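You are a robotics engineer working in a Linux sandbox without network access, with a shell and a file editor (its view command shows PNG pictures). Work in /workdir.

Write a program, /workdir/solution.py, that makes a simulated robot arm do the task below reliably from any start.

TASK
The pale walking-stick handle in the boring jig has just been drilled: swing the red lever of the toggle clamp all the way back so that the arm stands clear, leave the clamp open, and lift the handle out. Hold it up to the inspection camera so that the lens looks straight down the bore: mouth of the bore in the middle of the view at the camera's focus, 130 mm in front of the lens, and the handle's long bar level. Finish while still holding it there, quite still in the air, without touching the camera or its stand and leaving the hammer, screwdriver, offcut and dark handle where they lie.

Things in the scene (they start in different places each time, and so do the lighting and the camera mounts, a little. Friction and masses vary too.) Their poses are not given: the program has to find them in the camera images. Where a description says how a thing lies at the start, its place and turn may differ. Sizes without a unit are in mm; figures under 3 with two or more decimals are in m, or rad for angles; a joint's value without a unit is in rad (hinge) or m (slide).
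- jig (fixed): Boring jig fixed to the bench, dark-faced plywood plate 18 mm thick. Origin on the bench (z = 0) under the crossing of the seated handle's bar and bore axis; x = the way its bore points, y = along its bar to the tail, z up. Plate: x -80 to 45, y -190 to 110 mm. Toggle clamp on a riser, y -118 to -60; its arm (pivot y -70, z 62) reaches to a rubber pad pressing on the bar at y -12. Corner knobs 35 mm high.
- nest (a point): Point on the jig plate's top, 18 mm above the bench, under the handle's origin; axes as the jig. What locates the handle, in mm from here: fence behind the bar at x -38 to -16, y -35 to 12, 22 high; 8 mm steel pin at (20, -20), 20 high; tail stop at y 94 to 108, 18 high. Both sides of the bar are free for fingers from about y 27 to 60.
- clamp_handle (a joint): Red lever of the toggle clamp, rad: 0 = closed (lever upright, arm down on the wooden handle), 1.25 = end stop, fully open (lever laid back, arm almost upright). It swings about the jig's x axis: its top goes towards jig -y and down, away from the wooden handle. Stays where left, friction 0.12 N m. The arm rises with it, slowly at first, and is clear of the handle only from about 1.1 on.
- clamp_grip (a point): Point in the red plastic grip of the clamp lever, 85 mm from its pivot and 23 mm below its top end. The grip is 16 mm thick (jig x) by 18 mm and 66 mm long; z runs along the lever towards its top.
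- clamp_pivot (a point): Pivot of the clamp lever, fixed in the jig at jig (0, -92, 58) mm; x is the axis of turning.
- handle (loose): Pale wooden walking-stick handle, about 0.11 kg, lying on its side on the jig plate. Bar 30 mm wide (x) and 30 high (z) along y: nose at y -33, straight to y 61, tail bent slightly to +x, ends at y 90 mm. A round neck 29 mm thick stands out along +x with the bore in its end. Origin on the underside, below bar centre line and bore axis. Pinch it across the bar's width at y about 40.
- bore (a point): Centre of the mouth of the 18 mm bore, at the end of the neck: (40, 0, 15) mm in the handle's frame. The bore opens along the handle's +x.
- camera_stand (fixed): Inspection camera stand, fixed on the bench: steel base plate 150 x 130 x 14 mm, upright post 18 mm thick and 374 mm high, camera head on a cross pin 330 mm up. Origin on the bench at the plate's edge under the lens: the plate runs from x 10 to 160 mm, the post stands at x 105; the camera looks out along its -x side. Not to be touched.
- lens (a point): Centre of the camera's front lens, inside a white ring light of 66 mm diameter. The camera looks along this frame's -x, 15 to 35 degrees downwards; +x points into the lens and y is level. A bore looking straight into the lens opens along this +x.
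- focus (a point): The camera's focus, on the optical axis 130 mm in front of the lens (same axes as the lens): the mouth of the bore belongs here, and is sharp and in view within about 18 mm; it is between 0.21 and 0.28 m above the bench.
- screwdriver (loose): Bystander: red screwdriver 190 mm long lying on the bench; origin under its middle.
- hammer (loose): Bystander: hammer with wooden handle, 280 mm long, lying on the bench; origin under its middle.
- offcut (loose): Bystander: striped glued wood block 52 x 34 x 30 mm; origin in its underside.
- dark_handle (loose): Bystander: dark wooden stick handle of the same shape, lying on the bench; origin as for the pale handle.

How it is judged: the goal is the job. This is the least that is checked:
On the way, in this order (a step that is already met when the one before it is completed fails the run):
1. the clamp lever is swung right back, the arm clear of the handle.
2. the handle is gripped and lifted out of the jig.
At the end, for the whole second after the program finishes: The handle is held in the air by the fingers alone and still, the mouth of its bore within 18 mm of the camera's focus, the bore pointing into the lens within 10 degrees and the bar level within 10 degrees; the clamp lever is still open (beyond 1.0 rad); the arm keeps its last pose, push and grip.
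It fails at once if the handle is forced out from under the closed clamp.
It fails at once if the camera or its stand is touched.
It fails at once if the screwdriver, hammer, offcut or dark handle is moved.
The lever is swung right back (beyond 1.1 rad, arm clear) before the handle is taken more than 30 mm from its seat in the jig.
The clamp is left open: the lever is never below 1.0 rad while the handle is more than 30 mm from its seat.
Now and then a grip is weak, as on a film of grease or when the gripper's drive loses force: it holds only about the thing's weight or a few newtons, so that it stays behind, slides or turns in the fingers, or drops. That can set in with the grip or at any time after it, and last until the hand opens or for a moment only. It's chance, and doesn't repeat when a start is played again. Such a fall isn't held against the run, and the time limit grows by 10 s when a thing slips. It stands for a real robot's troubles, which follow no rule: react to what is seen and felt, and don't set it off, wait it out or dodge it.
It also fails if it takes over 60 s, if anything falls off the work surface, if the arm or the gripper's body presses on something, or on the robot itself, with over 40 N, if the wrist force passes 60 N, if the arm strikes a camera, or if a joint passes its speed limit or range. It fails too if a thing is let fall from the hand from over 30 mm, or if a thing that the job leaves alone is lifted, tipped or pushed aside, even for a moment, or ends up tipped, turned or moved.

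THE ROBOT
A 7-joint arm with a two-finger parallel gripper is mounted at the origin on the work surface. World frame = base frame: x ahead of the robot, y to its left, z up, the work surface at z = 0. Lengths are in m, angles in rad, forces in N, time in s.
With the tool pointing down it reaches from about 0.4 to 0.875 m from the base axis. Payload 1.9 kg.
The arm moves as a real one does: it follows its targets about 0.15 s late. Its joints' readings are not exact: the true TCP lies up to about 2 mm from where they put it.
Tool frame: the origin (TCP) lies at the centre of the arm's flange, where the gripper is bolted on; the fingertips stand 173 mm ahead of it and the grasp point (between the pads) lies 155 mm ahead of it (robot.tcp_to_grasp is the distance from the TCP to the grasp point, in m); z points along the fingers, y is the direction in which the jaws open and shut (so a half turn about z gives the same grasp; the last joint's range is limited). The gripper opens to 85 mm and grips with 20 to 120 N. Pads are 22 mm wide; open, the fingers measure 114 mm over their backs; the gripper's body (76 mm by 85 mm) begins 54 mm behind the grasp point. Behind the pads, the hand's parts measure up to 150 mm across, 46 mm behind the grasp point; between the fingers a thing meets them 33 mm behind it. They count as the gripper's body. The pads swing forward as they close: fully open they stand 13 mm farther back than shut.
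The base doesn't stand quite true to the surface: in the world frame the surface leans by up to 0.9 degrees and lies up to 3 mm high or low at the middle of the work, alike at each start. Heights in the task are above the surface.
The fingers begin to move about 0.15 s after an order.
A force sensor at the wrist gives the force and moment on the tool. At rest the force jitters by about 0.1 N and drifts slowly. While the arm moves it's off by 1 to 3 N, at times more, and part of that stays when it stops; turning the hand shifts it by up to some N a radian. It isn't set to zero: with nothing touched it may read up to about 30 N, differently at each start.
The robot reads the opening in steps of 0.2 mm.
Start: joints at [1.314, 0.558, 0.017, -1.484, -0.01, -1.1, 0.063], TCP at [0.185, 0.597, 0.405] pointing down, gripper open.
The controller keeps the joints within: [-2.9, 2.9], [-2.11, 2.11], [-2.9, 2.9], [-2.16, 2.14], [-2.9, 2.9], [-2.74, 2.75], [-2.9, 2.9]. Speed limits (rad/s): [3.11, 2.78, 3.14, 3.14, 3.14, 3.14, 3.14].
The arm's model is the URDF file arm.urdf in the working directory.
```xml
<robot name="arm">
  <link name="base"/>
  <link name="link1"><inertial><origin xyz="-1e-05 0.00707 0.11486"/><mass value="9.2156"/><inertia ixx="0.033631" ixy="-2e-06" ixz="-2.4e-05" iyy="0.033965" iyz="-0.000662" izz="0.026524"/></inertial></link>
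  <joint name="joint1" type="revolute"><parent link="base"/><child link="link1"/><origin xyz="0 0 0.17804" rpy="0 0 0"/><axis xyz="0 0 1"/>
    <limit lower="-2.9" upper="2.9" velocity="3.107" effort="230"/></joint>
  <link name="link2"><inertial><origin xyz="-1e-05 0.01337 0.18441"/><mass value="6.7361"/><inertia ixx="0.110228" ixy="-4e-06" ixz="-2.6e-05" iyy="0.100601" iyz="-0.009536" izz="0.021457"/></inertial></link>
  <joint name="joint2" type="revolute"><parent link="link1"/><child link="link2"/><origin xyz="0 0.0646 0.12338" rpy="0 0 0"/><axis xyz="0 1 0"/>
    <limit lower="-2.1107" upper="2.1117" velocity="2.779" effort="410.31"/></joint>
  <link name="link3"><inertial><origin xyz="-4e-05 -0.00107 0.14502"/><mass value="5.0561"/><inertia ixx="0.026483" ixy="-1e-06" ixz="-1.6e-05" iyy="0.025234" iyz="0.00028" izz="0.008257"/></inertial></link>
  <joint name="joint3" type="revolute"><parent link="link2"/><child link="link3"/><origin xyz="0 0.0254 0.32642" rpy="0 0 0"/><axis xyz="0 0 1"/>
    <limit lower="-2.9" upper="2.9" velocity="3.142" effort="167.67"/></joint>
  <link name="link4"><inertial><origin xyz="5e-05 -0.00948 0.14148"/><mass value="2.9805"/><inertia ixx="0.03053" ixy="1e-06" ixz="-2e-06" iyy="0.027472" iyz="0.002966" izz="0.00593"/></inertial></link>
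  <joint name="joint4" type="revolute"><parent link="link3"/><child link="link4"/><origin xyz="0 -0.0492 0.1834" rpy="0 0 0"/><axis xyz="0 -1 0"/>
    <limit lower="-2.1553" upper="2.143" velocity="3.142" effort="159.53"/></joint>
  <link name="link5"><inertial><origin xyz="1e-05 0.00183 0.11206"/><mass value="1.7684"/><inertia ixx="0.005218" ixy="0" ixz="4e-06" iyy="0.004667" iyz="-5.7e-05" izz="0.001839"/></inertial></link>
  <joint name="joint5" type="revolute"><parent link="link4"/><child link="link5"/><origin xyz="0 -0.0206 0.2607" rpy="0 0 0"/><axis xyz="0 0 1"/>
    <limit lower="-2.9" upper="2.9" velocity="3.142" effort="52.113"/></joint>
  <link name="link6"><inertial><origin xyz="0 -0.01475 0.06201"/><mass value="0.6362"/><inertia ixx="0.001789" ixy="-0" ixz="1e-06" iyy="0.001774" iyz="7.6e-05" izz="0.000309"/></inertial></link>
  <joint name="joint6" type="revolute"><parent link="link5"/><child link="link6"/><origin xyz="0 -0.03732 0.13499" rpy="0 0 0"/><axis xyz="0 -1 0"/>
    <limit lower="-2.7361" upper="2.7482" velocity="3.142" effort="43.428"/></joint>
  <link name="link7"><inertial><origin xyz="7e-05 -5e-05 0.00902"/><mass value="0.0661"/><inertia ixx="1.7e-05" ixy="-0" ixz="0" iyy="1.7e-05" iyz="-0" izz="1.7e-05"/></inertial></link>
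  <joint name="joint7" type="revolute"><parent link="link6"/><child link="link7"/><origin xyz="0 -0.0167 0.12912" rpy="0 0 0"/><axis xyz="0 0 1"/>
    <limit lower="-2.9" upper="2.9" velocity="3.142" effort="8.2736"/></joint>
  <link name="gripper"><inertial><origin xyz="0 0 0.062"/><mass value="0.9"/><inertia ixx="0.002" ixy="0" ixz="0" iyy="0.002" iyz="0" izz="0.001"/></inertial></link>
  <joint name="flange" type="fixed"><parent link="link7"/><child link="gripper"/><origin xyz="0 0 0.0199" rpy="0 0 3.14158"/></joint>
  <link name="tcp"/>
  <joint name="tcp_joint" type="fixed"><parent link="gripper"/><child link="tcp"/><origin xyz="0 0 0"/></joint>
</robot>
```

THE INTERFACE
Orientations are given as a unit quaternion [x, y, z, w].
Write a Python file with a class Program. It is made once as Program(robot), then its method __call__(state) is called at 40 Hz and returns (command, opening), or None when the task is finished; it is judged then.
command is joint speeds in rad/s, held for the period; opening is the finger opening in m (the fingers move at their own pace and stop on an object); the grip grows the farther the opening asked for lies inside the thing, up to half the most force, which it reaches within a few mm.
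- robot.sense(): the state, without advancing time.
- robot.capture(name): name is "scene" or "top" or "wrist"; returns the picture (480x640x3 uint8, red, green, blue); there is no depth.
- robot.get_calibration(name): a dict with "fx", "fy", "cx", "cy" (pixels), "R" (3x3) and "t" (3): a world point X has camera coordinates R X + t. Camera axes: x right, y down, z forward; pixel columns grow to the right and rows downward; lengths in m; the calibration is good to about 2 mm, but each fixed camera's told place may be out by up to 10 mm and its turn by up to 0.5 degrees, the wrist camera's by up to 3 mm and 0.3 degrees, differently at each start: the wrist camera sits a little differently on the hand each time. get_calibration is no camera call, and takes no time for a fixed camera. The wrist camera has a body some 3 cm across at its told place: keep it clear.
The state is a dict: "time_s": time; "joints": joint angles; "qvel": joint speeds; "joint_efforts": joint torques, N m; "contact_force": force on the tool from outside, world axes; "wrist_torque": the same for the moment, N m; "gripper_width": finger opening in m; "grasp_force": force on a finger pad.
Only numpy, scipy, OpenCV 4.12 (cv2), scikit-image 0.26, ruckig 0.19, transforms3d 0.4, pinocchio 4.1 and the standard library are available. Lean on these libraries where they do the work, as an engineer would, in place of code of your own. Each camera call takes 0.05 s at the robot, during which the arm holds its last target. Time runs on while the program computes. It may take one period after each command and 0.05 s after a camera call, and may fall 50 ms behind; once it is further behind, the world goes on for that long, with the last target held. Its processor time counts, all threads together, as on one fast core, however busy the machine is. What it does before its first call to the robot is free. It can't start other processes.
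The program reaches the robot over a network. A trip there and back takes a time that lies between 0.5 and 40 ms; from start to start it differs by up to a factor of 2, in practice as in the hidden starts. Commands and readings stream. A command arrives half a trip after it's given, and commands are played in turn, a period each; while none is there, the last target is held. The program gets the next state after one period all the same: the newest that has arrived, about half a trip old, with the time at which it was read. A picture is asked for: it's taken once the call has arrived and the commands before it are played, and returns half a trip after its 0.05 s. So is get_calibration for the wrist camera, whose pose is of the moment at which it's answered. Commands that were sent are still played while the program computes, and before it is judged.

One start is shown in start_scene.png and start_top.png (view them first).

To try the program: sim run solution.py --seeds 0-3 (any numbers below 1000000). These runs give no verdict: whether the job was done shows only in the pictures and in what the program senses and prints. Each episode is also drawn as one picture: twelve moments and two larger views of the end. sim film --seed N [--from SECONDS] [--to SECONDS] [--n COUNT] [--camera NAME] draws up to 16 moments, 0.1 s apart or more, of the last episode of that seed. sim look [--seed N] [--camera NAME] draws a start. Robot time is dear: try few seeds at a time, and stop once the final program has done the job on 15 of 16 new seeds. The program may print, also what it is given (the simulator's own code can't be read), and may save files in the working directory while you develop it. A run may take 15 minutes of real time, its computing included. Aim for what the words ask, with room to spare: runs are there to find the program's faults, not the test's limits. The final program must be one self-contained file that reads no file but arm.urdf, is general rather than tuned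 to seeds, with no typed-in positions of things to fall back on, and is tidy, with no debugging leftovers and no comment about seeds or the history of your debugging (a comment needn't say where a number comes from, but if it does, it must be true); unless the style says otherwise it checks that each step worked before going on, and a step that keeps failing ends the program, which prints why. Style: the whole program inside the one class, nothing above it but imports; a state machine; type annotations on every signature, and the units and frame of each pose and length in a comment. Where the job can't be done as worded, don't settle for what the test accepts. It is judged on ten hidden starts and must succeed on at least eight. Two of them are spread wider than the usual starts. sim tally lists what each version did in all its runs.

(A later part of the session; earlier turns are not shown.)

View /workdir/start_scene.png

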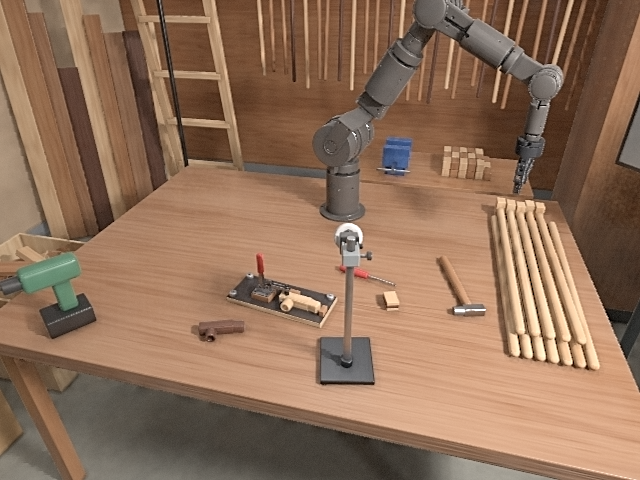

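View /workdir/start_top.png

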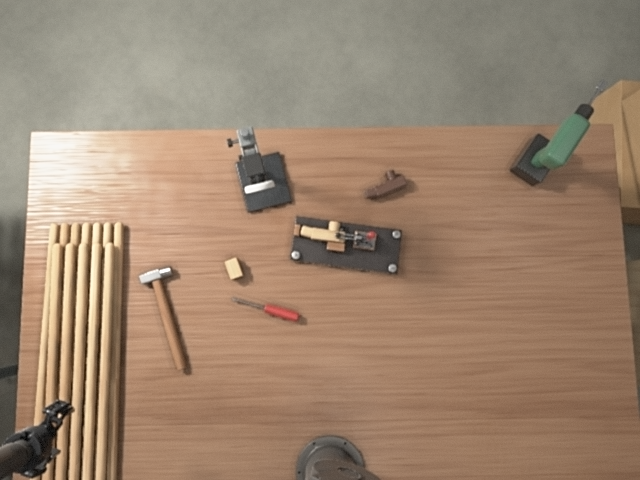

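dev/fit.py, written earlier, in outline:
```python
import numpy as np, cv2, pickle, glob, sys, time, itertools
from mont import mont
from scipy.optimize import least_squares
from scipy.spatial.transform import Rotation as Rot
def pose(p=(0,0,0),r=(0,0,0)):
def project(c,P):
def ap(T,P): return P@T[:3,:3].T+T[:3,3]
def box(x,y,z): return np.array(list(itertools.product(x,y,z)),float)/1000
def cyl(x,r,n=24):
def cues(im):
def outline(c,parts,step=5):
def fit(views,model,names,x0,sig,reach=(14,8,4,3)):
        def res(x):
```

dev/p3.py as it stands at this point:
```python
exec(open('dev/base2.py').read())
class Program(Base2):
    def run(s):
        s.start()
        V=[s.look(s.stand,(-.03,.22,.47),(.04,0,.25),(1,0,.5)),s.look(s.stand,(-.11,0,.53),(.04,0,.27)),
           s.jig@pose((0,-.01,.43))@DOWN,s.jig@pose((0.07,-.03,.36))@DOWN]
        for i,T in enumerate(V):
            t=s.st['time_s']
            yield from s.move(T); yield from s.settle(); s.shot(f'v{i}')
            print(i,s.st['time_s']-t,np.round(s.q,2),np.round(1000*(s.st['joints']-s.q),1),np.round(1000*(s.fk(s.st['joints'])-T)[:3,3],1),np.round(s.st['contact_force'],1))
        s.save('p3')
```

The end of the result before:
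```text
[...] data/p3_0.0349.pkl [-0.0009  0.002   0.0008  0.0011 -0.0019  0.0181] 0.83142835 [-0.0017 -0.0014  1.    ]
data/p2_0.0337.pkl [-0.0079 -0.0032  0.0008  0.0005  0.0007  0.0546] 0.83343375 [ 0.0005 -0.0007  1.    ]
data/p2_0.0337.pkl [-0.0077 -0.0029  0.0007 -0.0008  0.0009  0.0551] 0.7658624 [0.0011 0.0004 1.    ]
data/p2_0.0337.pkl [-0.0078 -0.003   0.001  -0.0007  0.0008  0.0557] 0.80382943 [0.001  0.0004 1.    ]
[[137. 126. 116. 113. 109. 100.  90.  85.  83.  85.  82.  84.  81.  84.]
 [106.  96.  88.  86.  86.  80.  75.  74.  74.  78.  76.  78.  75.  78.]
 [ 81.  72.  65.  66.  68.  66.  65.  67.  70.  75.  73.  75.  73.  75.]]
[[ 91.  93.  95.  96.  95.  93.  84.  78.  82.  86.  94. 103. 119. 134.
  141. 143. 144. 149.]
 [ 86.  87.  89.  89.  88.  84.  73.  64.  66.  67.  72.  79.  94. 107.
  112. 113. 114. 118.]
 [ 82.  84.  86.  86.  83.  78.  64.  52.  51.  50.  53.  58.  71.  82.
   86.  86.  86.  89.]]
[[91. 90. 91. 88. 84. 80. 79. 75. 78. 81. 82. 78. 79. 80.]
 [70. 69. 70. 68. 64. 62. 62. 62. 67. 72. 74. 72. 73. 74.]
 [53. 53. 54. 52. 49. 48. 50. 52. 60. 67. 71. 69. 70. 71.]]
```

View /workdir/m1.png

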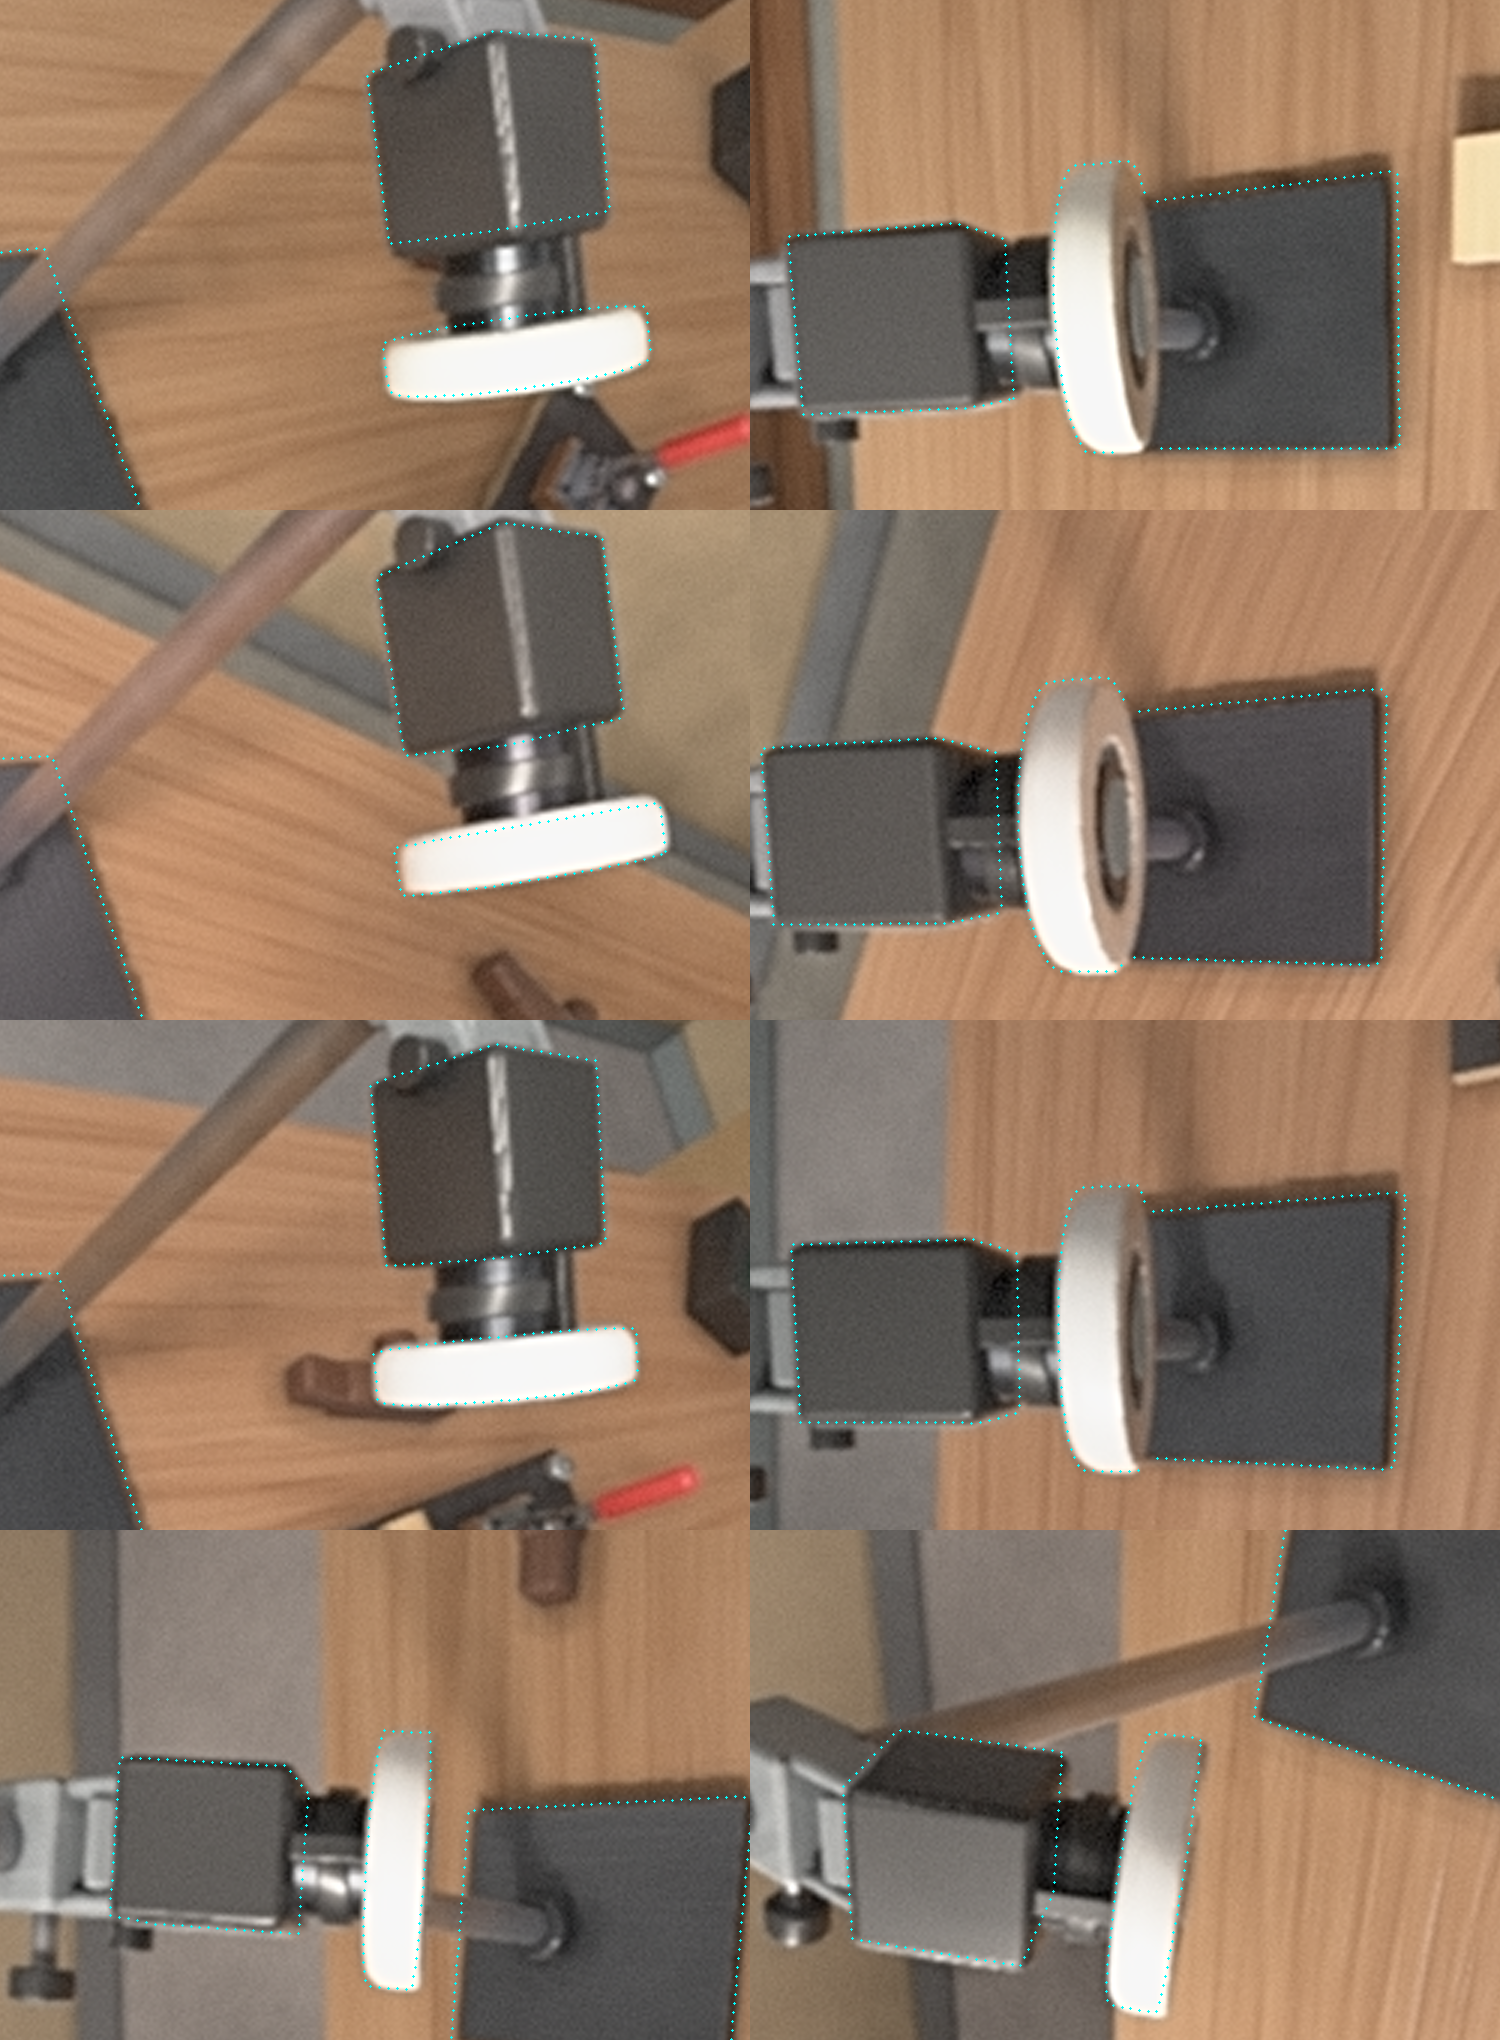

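```bash
cd /workdir; cat >> dev/fit.py <<'E'
def bev(hx,y0,y1,hz,c):
    return np.array([(sx*(hx-c*(k!=0)),(y0+c*(k!=1),y1-c*(k!=1))[sy],sz*(hz-c*(k!=2))) for sx in(-1,1) for sy in(0,1) for sz in(-1,1) for k in range(3)])/1000
E
cat > dev/f2.py <<'E'
from fit import *
np.set_printoptions(precision=2,suppress=True,linewidth=150)
out=[]
for fn in glob.glob('data/p2_*')+sorted(glob.glob('data/p3_*')):
    d=pickle.load(open(fn,'rb')); S=d['shots'][-4 if 'p2' in fn else -2:]; V=[(s['c'],cues(s['im'])) for s in S]
    T=d['jig']; pl=box((-80,45),(-190,110),(18,))
    x,sc=fit(V,lambda x:[ap(T@pose(x[:3],x[3:]),pl)],['grey'],[0,0,0,0,0,0],np.array([.01,.01,.003,.01,.01,.05]),(14,10,6,4,3,3))
    T=T@pose(x[:3],x[3:])
    def m(x):
        H=T@pose((x[0]/1e3,x[1]/1e3,.033),(0,0,x[2]/100))
        return [ap(H,bev(15,-33,61,15,x[3])),ap(H,cyl((10,40),14.5)),ap(H@pose((x[4]/1e3,.061,0),(0,0,-x[5]/100)),bev(x[6],-8,x[7],x[6],x[3])),
         ap(T@pose((x[8]/1e3,-.092,.058),(x[9]/100,0,0))@pose(r=(np.pi/2,0,0)),bev(8,42,108,9,x[10]))]
    x,sc=fit(V,m,['pale']*3+['red'],[0,0,0,4,1,15,13,29,0,0,3],np.array([2,2,2,2,2,10,2,2,2,5,1.]),(6,4,3,3,3,3));print(x,sc)
    for s in (S[1:3] if 'p2' in fn else S[-1:]):
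        c=project(s['c'],ap(T,np.array([[0,-.01,.04]])))[0].astype(int)
        out.append(draw(s['im'],s['c'],m(x),4,(c[0]-90,c[1]-110,c[0]+90,c[1]+110)))
mont(out,3)
E
python dev/f2.py
```

View /workdir/m1.png

```text
[ 0.42  0.6   0.    3.76  0.91 13.47 13.1  28.23  0.69 -0.63  4.54] 0.78797036
[ 1.    0.35 -0.13  4.09  0.78 13.61 12.88 28.9   1.17  0.48  4.6 ] 0.8587655
[-0.14  0.94 -0.09  4.02  0.82 14.36 12.68 28.84 -0.04 -0.28  4.56] 0.88674563
[ 0.18  0.83  0.28  3.67  0.89 14.35 12.63 28.92  1.04  0.26  4.66] 0.85554487
```

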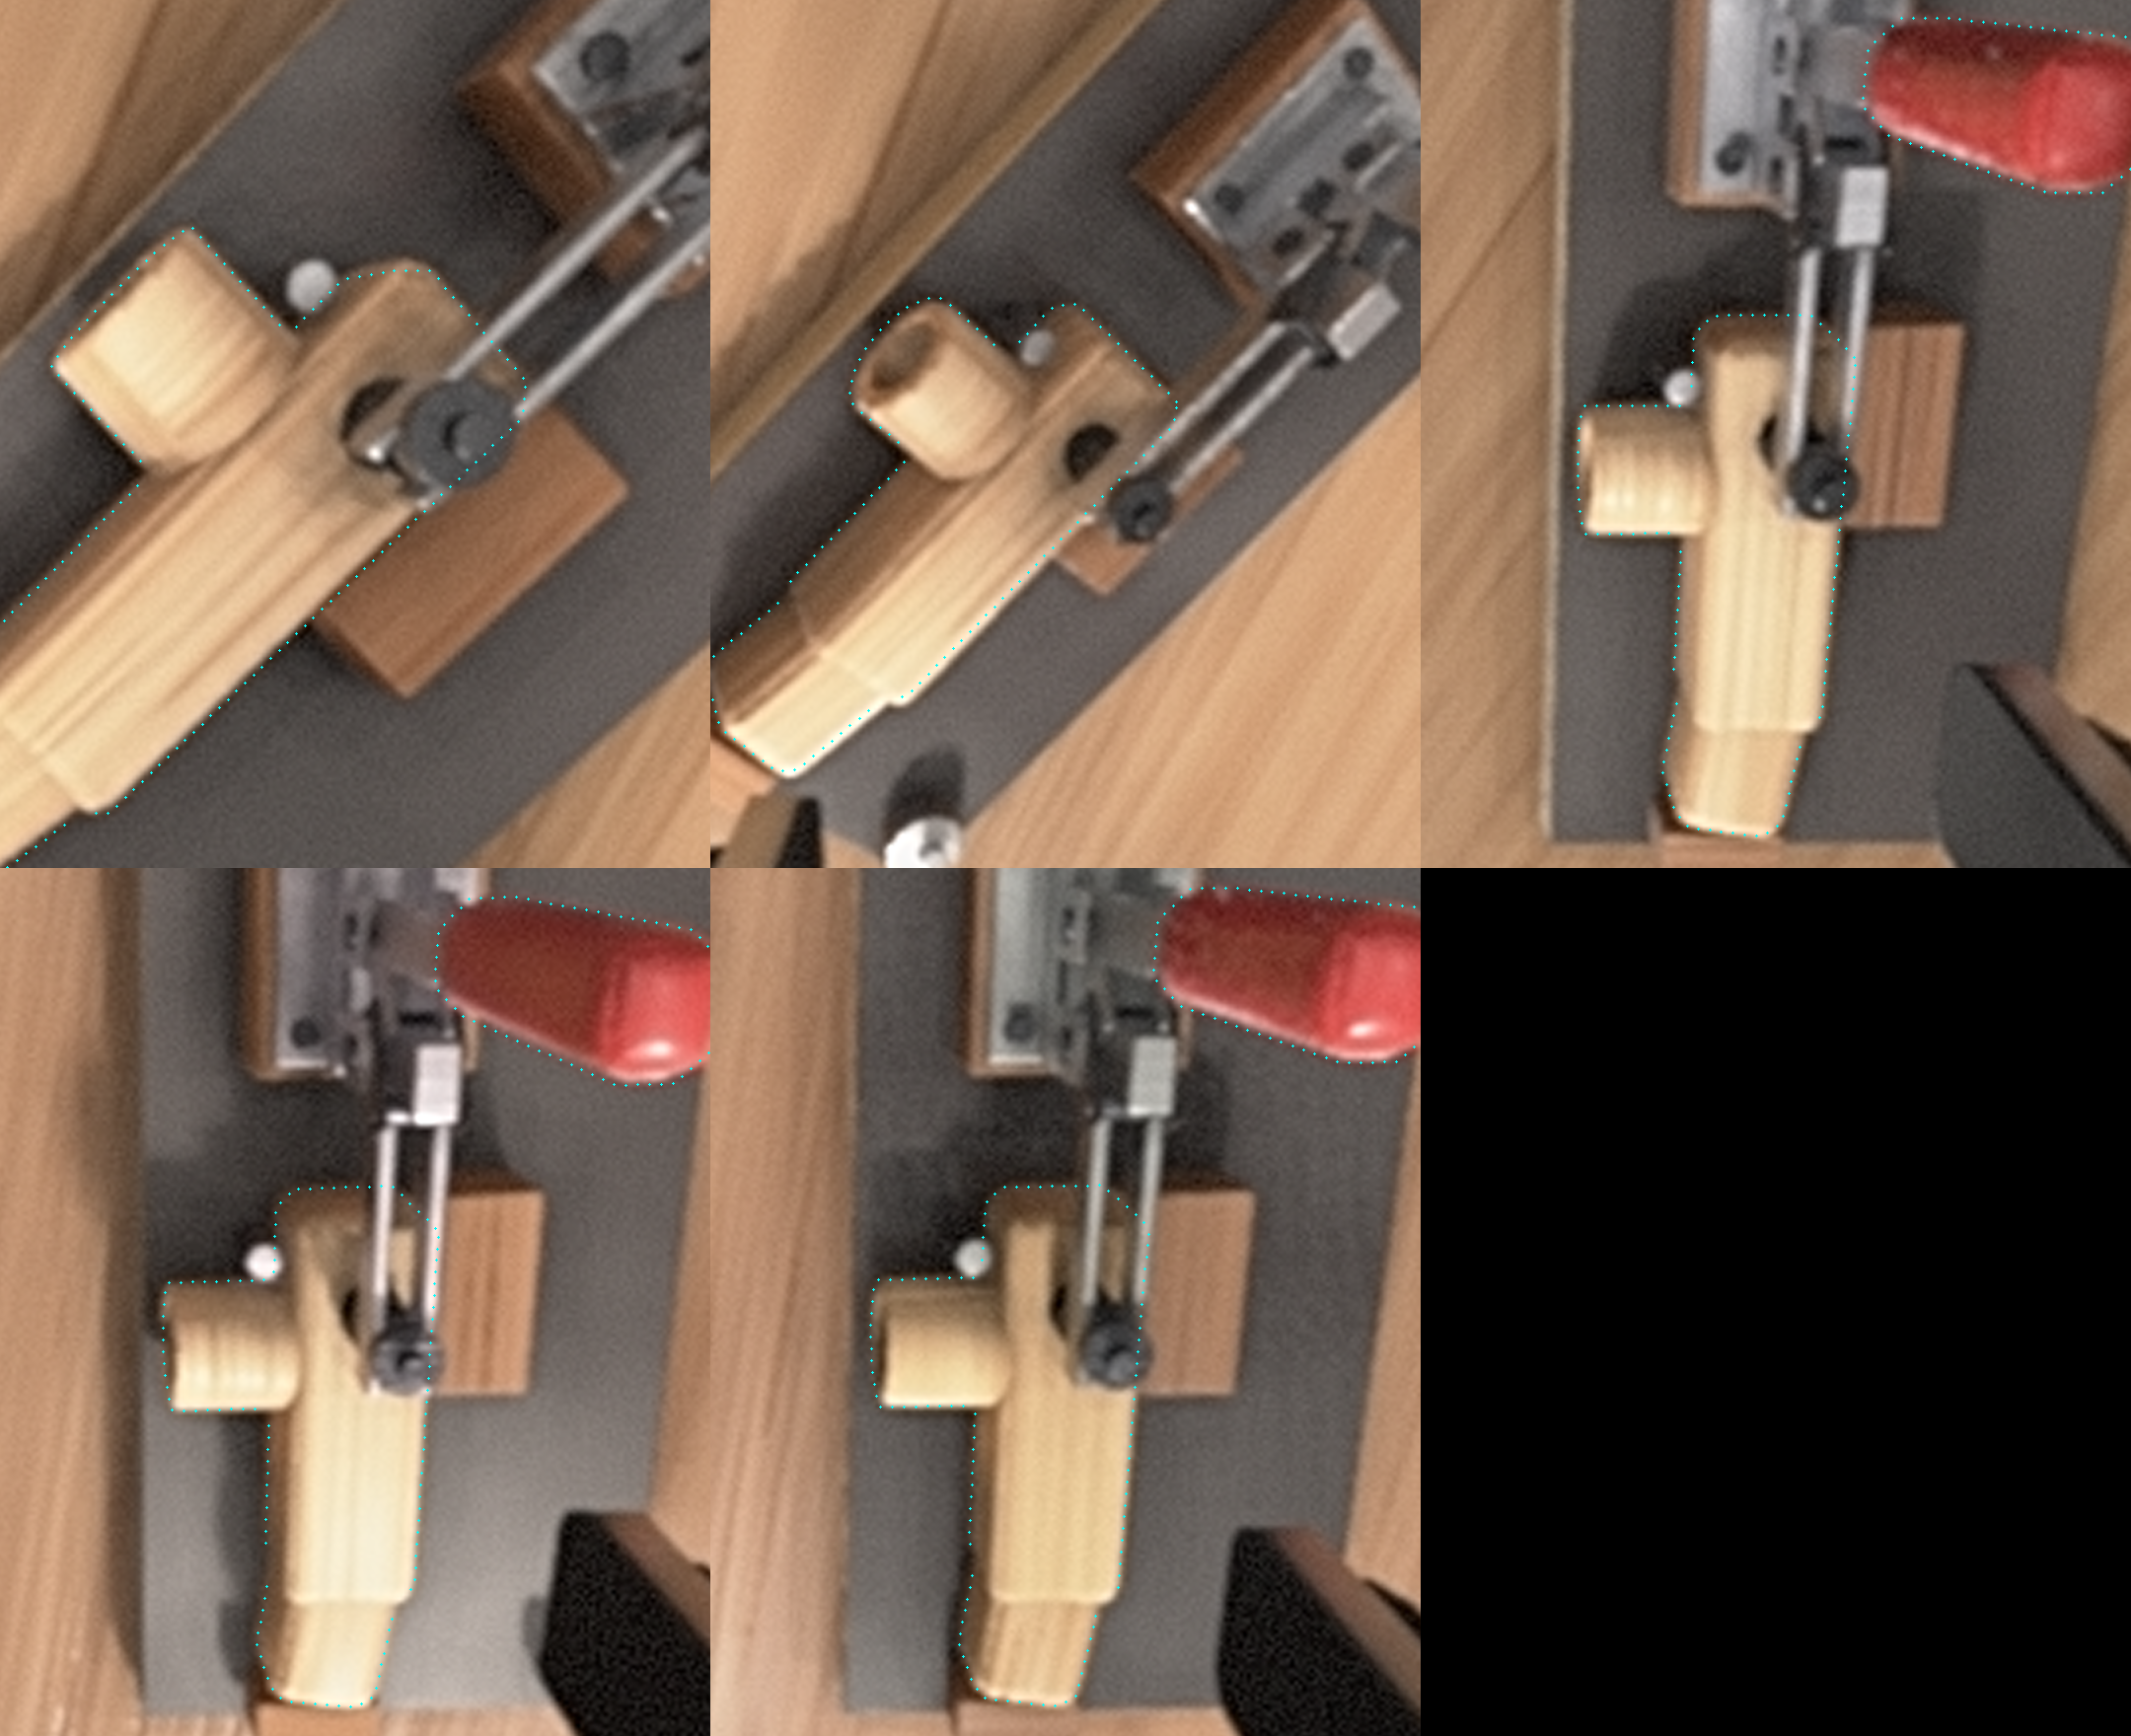

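```bash
cd /workdir; cat > dev/p4.py <<'E'
exec(open('dev/base2.py').read())
exec(open('dev/fit.py').read())
np.set_printoptions(precision=3,suppress=True,linewidth=150)
TIP=pose((0,0,-.173));G=pose((0,0,-.155))
class Program(Base2):
    def see(s,T,tag):
        yield from s.move(T); yield from s.settle(); im,c=s.shot(tag); return c,cues(im)
    def F(s): return s.jig[:3,:3].T@(s.st['contact_force']-s.f0)
    def run(s):
        s.start()
        V=[(yield from s.see(s.look(s.stand,(-.03,.22,.47),(.04,0,.25),(1,0,.5)),'c0')),(yield from s.see(s.look(s.stand,(-.11,0,.53),(.04,0,.27)),'c1'))]
        pl=box((10,160),(-65,65),(0,14));T=s.stand
        x,sc=fit(V,lambda x:[ap(T@pose(x[:3],(0,0,x[3])),pl)],['grey'],[0,0,0,0],np.array([.01,.01,.003,.05]),(14,10,6,4,3,3))
        T=s.stand=T@pose(x[:3],(0,0,x[3]))
        head=lambda x:T@pose(x[:3]+[.063,0,.33],(0,-x[3],x[4]))@pose((-.071,0,0))
        x,sc=max((fit(V,lambda x:[ap(head(x),cyl((0,12),33)),ap(head(x),box((34,77),(-20,20),(-19,19)))],['white','dark'],[0,0,0,a,0],np.array([.003,.003,.003,.2,.02]),(14,8,4,3,3)) for a in(.28,.43,.58)),key=lambda r:r[1])
        print('head',x,sc); lens=head(x)
        V=[(yield from s.see(s.jig@pose((0,-.02,.43))@DOWN,'j0'))];T=s.jig;pl=box((-80,45),(-190,110),(18,))
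        x,sc=fit(V,lambda x:[ap(T@pose(x[:3],(0,0,x[3])),pl)],['grey'],[0,0,0,0],np.array([.01,.01,.003,.05]),(14,10,6,4,3,3))
        J=s.jig=T@pose(x[:3],(0,0,x[3]));print('jig',x,sc)
        s.open=.004
        tip=lambda a,gap=0,up=0:J@pose(ap(pose((0,-.092,.058),(a,0,0)),np.array([0,.009+gap,.09]))+[0,.011,up])@DOWN@TIP
        yield from s.move(tip(0,.01,.04));yield from s.move(tip(0,.01),.1,False);yield from s.settle();s.shot('l0')
        s.f0=s.st['contact_force'];print('t',s.st['time_s'],s.st['gripper_width'])
        Q=[s.q]
        for a in np.linspace(0,1.15,12): Q.append(s.solve(tip(a),Q[-1])[0])
        yield from s.follow(Q,.06,lambda:np.linalg.norm(s.F())>20);print(s.hit)
        Q=[s.q]
        for a in np.linspace(1.18,1.35,4): Q.append(s.solve(tip(a),Q[-1])[0])
        yield from s.follow(Q,.012,lambda:np.linalg.norm(s.F())>6);print(s.hit);yield from s.settle();s.shot('l1');s.shot('l1s','scene')
        print('t',s.st['time_s'])
        yield from s.move(pose((0,0,.06))@s.fk(s.q),.2,False); s.open=.06
        yield from s.see(J@pose((0.03,-.05,.38))@DOWN,'j1')
        g=J@pose((0,.042,.039))@DOWN@G
        yield from s.see(pose((0,0,.09))@g,'hover')
        yield from s.move(g,.1,False);yield from s.settle();s.shot('g0');s.f0=s.st['contact_force'];s.open=0.02
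        for k in range(12):
            yield from s.wait(.075);print(s.st['gripper_width'],s.st['grasp_force'],s.F())
        s.shot('g1')
        yield from s.move(pose((0,0,.04))@g,.1,False);yield from s.settle();s.shot('up');print(s.st['gripper_width'],s.st['grasp_force'],s.F())
        yield from s.move(pose((0,0,.18))@g,.3,False)
        P=lens@pose((-.17,0,-.033))@np.linalg.inv(J)@g
        yield from s.see(P,'end');s.shot('ends','scene');s.shot('endt','top');print(s.st['gripper_width'],s.st['grasp_force'],s.F(),s.q)
        H=pose((.42,.08,.0025),(0,0,.3))@pose((0,.042,.021))@DOWN@G
        yield from s.see(pose((0,0,.1))@H,'ab');yield from s.move(H,.1,False);s.open=.06;yield from s.wait(.5);yield from s.move(pose((0,0,.1))@H,.3,False)
        yield from s.see(pose((.42,.08,0),(0,0,.3))@pose((0.04,.05,.33))@DOWN,'b0')
        yield from s.see(pose((.42,.08,0),(0,0,-.6))@pose((-0.04,.05,.33))@DOWN,'b1')
        yield from s.see(pose((.25,-.4,.5),(0,0,-.8))@DOWN,'park');s.shot('bs','scene');s.shot('bt','top')
        s.save('p4')
E
sim run dev/p4.py --seeds 0; cat > dev/lg.py <<'E'
from fit import *
np.set_printoptions(precision=1,suppress=True,linewidth=150)
d=pickle.load(open(sys.argv[1],'rb'));t={s['tag']:s['t'] for s in d['shots']}
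L=[l for l in d['log'] if t['l0']<=l['time_s']<=t['l1']];Ji=np.linalg.inv(d['jig'])
for l in L[:-40:4]+L[-40:]: print(round(l['time_s'],2),1e3*(Ji@l['T']@[0,0,.173,1])[:3],Ji[:3,:3]@(l['contact_force']-L[0]['contact_force']),l['gripper_width'],round(l['grasp_force'],1))
mont([s['im'] for s in d['shots'][5:]],4)
E
python dev/lg.py data/p4_*
```

View /workdir/m1.png

```text
seed 0: stopped at 27.04 s: the force at the wrist passed 60 N (27.04 s, 0.99 s of it while the program computed)
  peaks (forces smoothed over 0.04 s; joint_speed as a share of its limit): {'wrist_N': 65.59, 'joint_speed': 0.44}
  printed:
    head [-0.     0.002 -0.002  0.529 -0.008] 0.7883002
    jig [-0.006 -0.002  0.002  0.053] 0.7840782
    t 9.5917 0.004014
    False
    True
    t 13.5667
    0.059987 0.0 [-0.055 -0.009 -0.141]
    0.059987 0.0 [-0.011 -0.027 -0.05 ]
    0.059987 0.0 [ 0.073 -0.021 -0.133]
    0.054189 0.0 [-0.125  0.013 -0.446]
    0.04683 0.0 [ 0.039  0.107 -0.126]
    0.039248 0.0 [ 0.102 -0.106 -0.136]
    0.031666 0.0 [ 0.003 -0.076 -0.252]
    0.02899 63.13574552536011 [-2.662  1.69  28.788]
    0.02899 61.52764678001404 [-0.519  1.173 16.156]
    0.02899 61.665380001068115 [-0.819  1.442 18.486]
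    0.02899 61.65892839431763 [-0.737  1.548 18.274]
    0.02899 61.65936827659607 [-0.821  1.572 18.321]
    0.02899 60.12768745422363 [ 0.04  -0.02  -1.707]
    0.02899 60.098655223846436 [ 0.327  0.146 -1.216] [ 0.988  0.542 -0.413 -1.973 -0.506 -0.305  2.786]
seed 0 drawn, picture: /workdir/pics/film_14_0.png
1 run
Traceback (most recent call last):
  File "/workdir/dev/lg.py", line 3, in <module>
    d=pickle.load(open(sys.argv[1],'rb'));t={s['tag']:s['t'] for s in d['shots']}
                  ~~~~^^^^^^^^^^^^^^^^^^
FileNotFoundError: [Errno 2] No such file or directory: 'data/p4_*'
```

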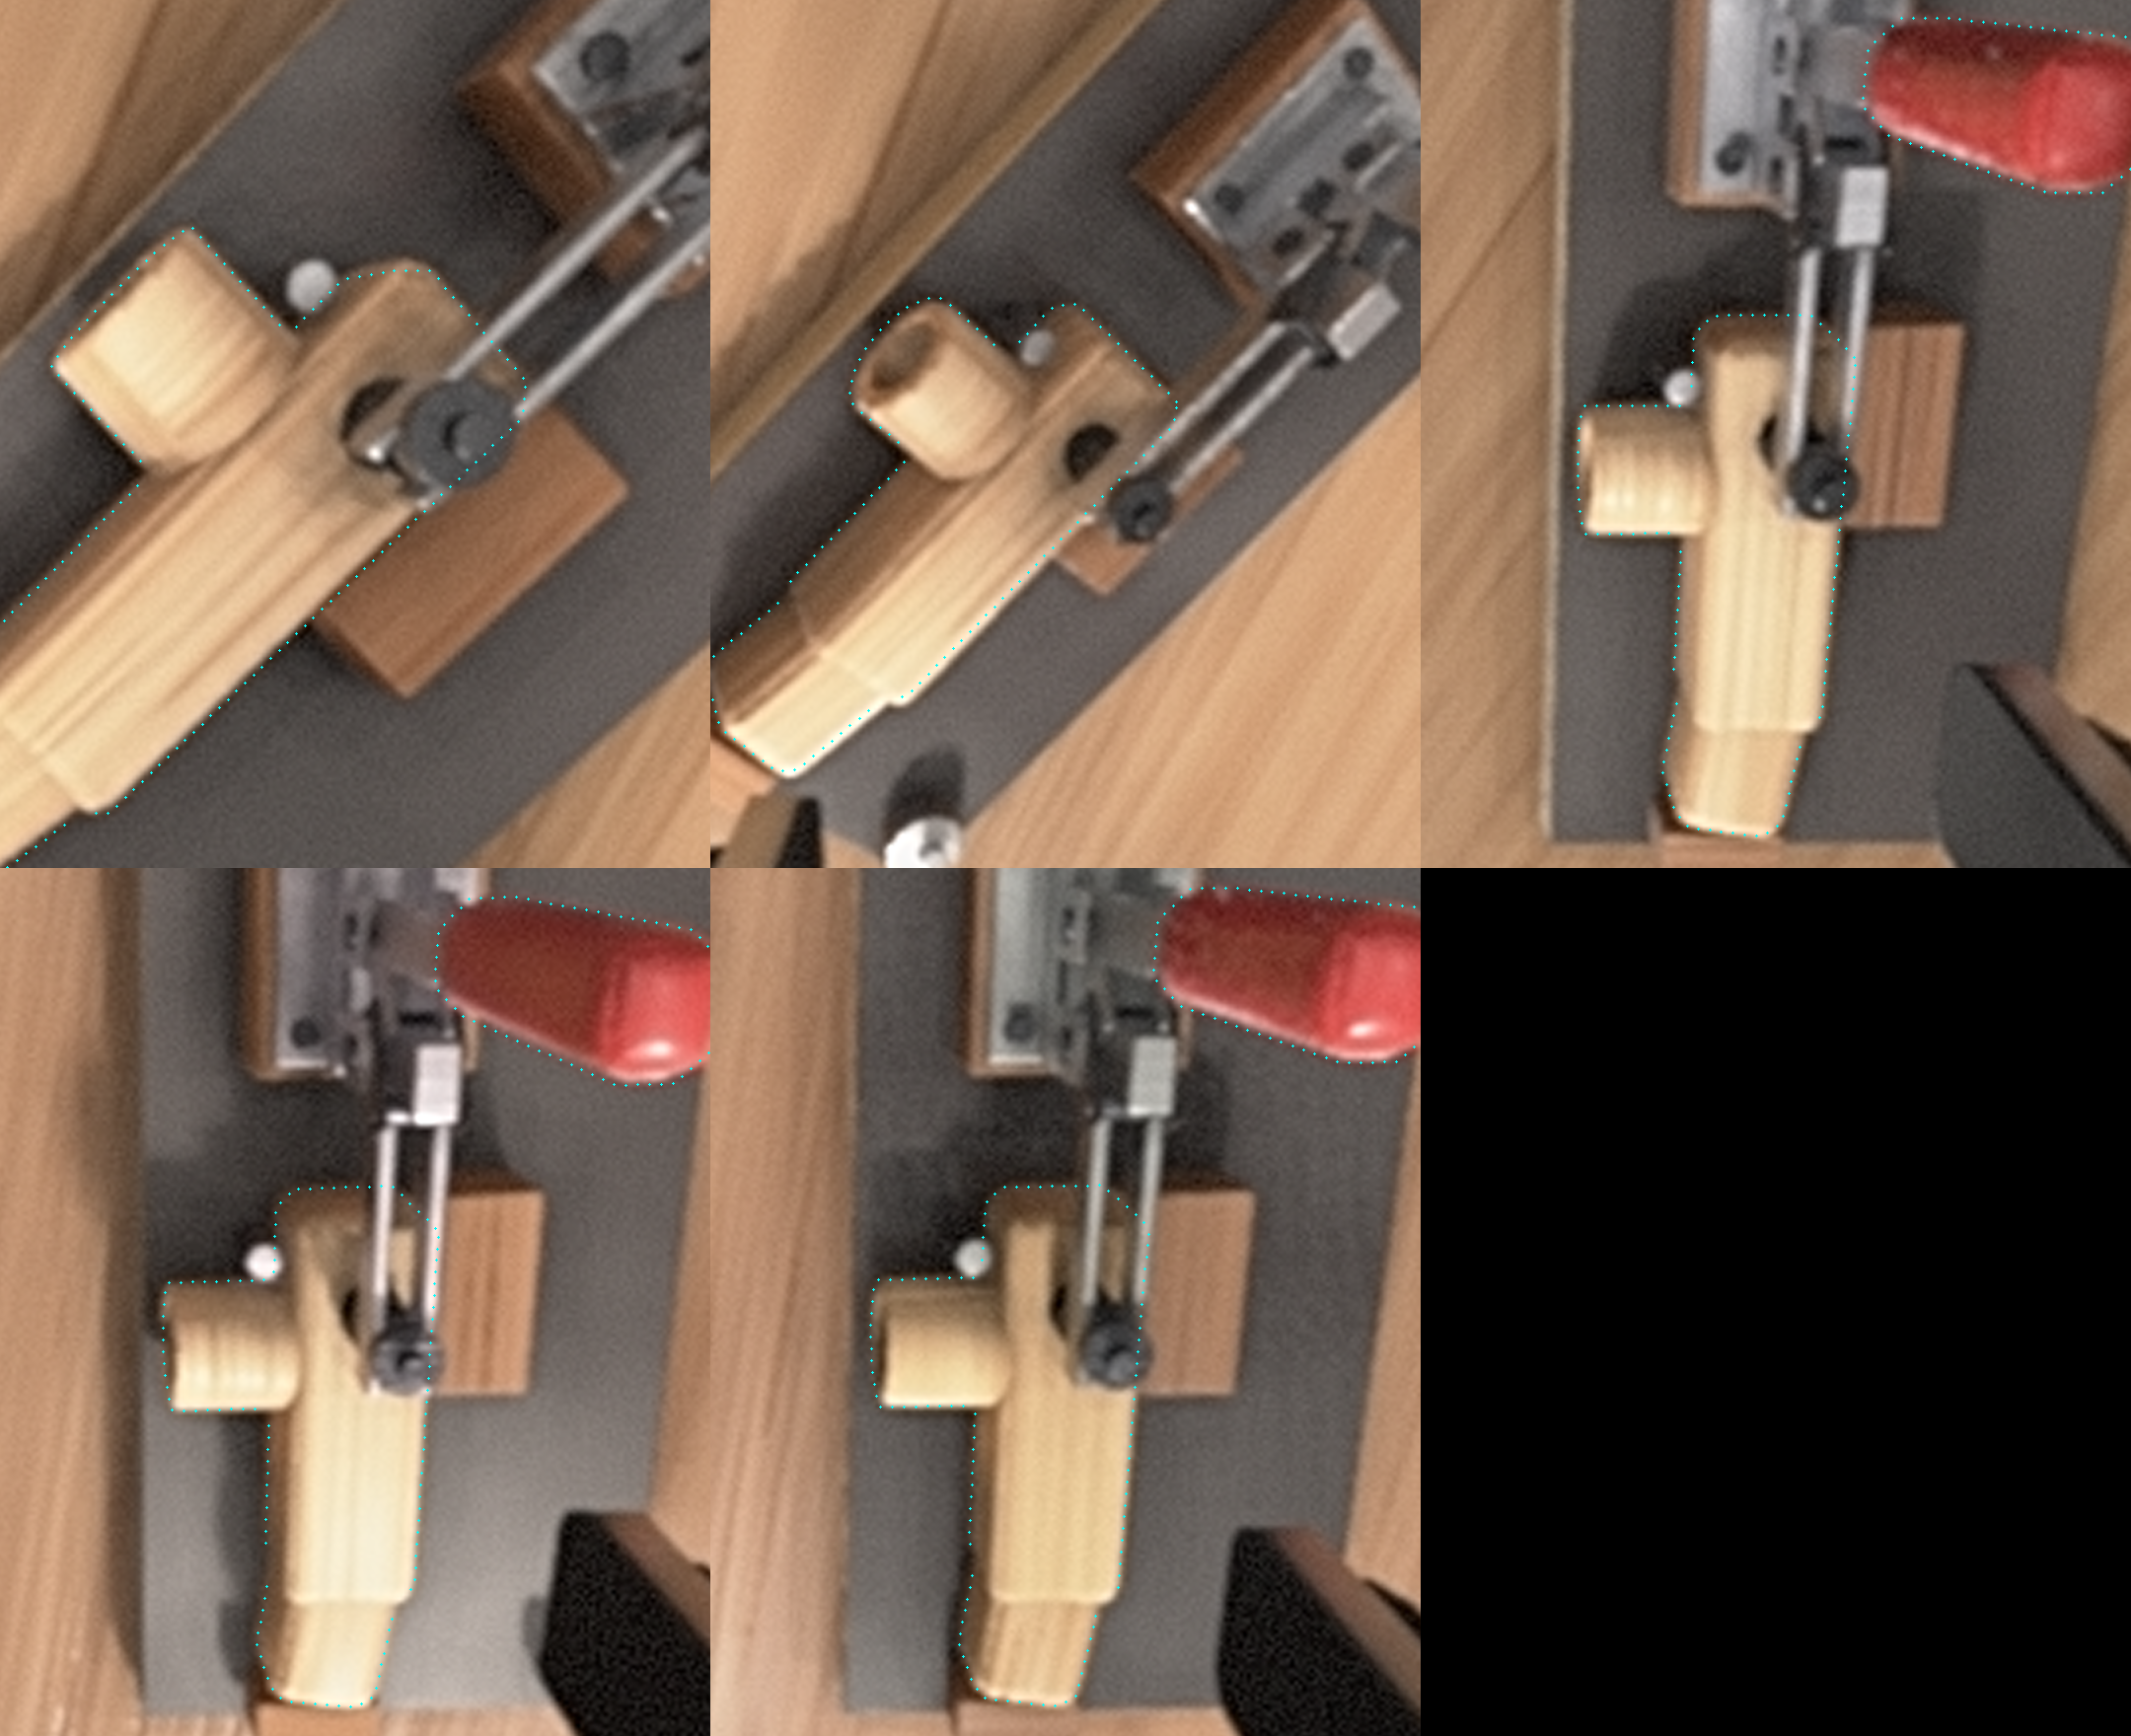

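View /workdir/pics/film_14_0.png

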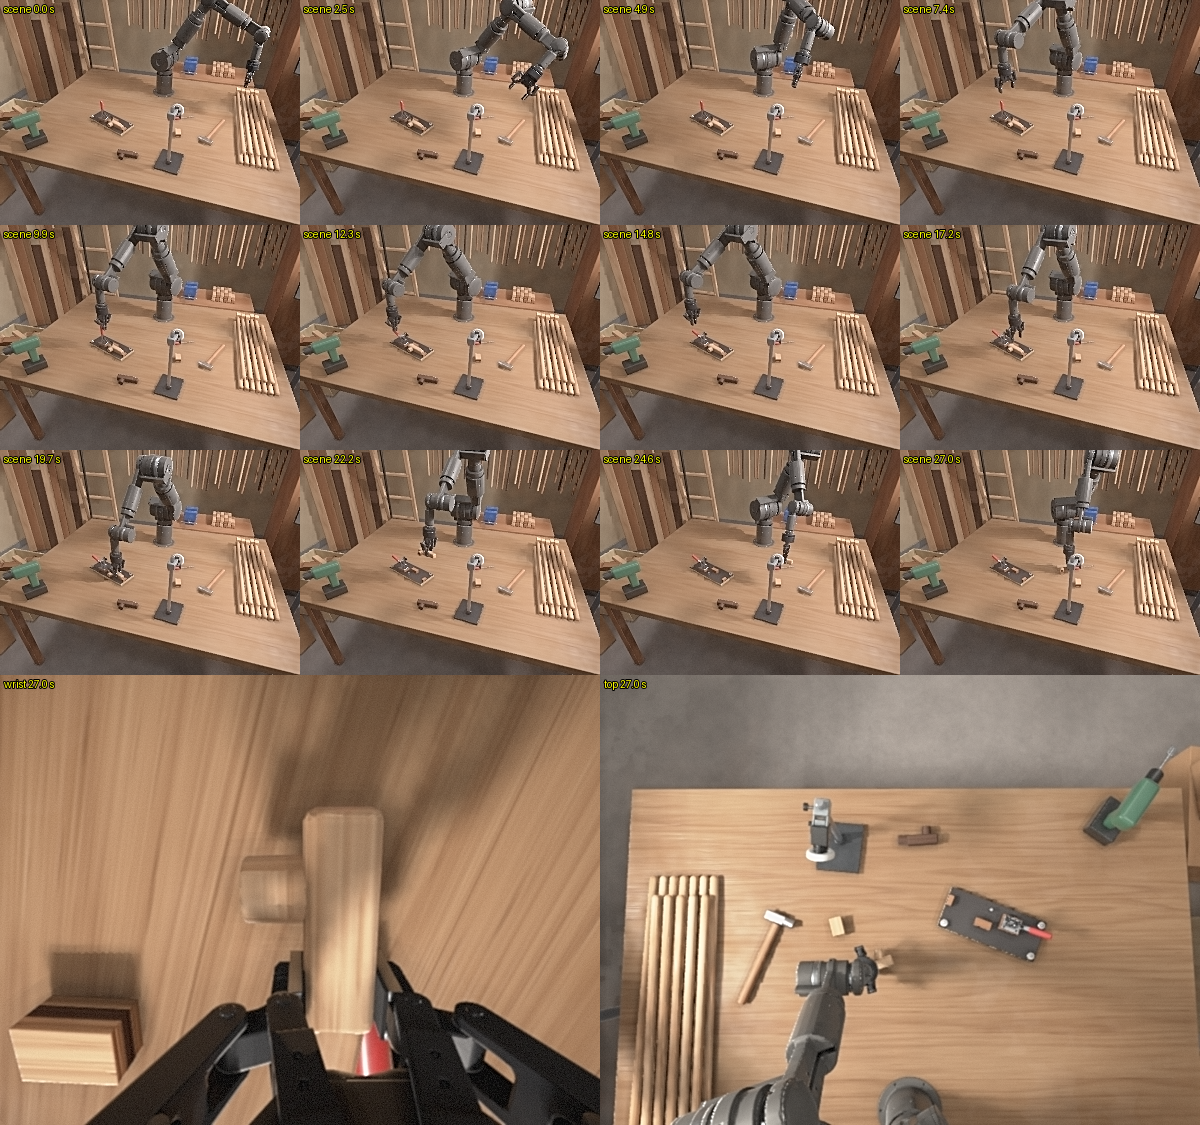

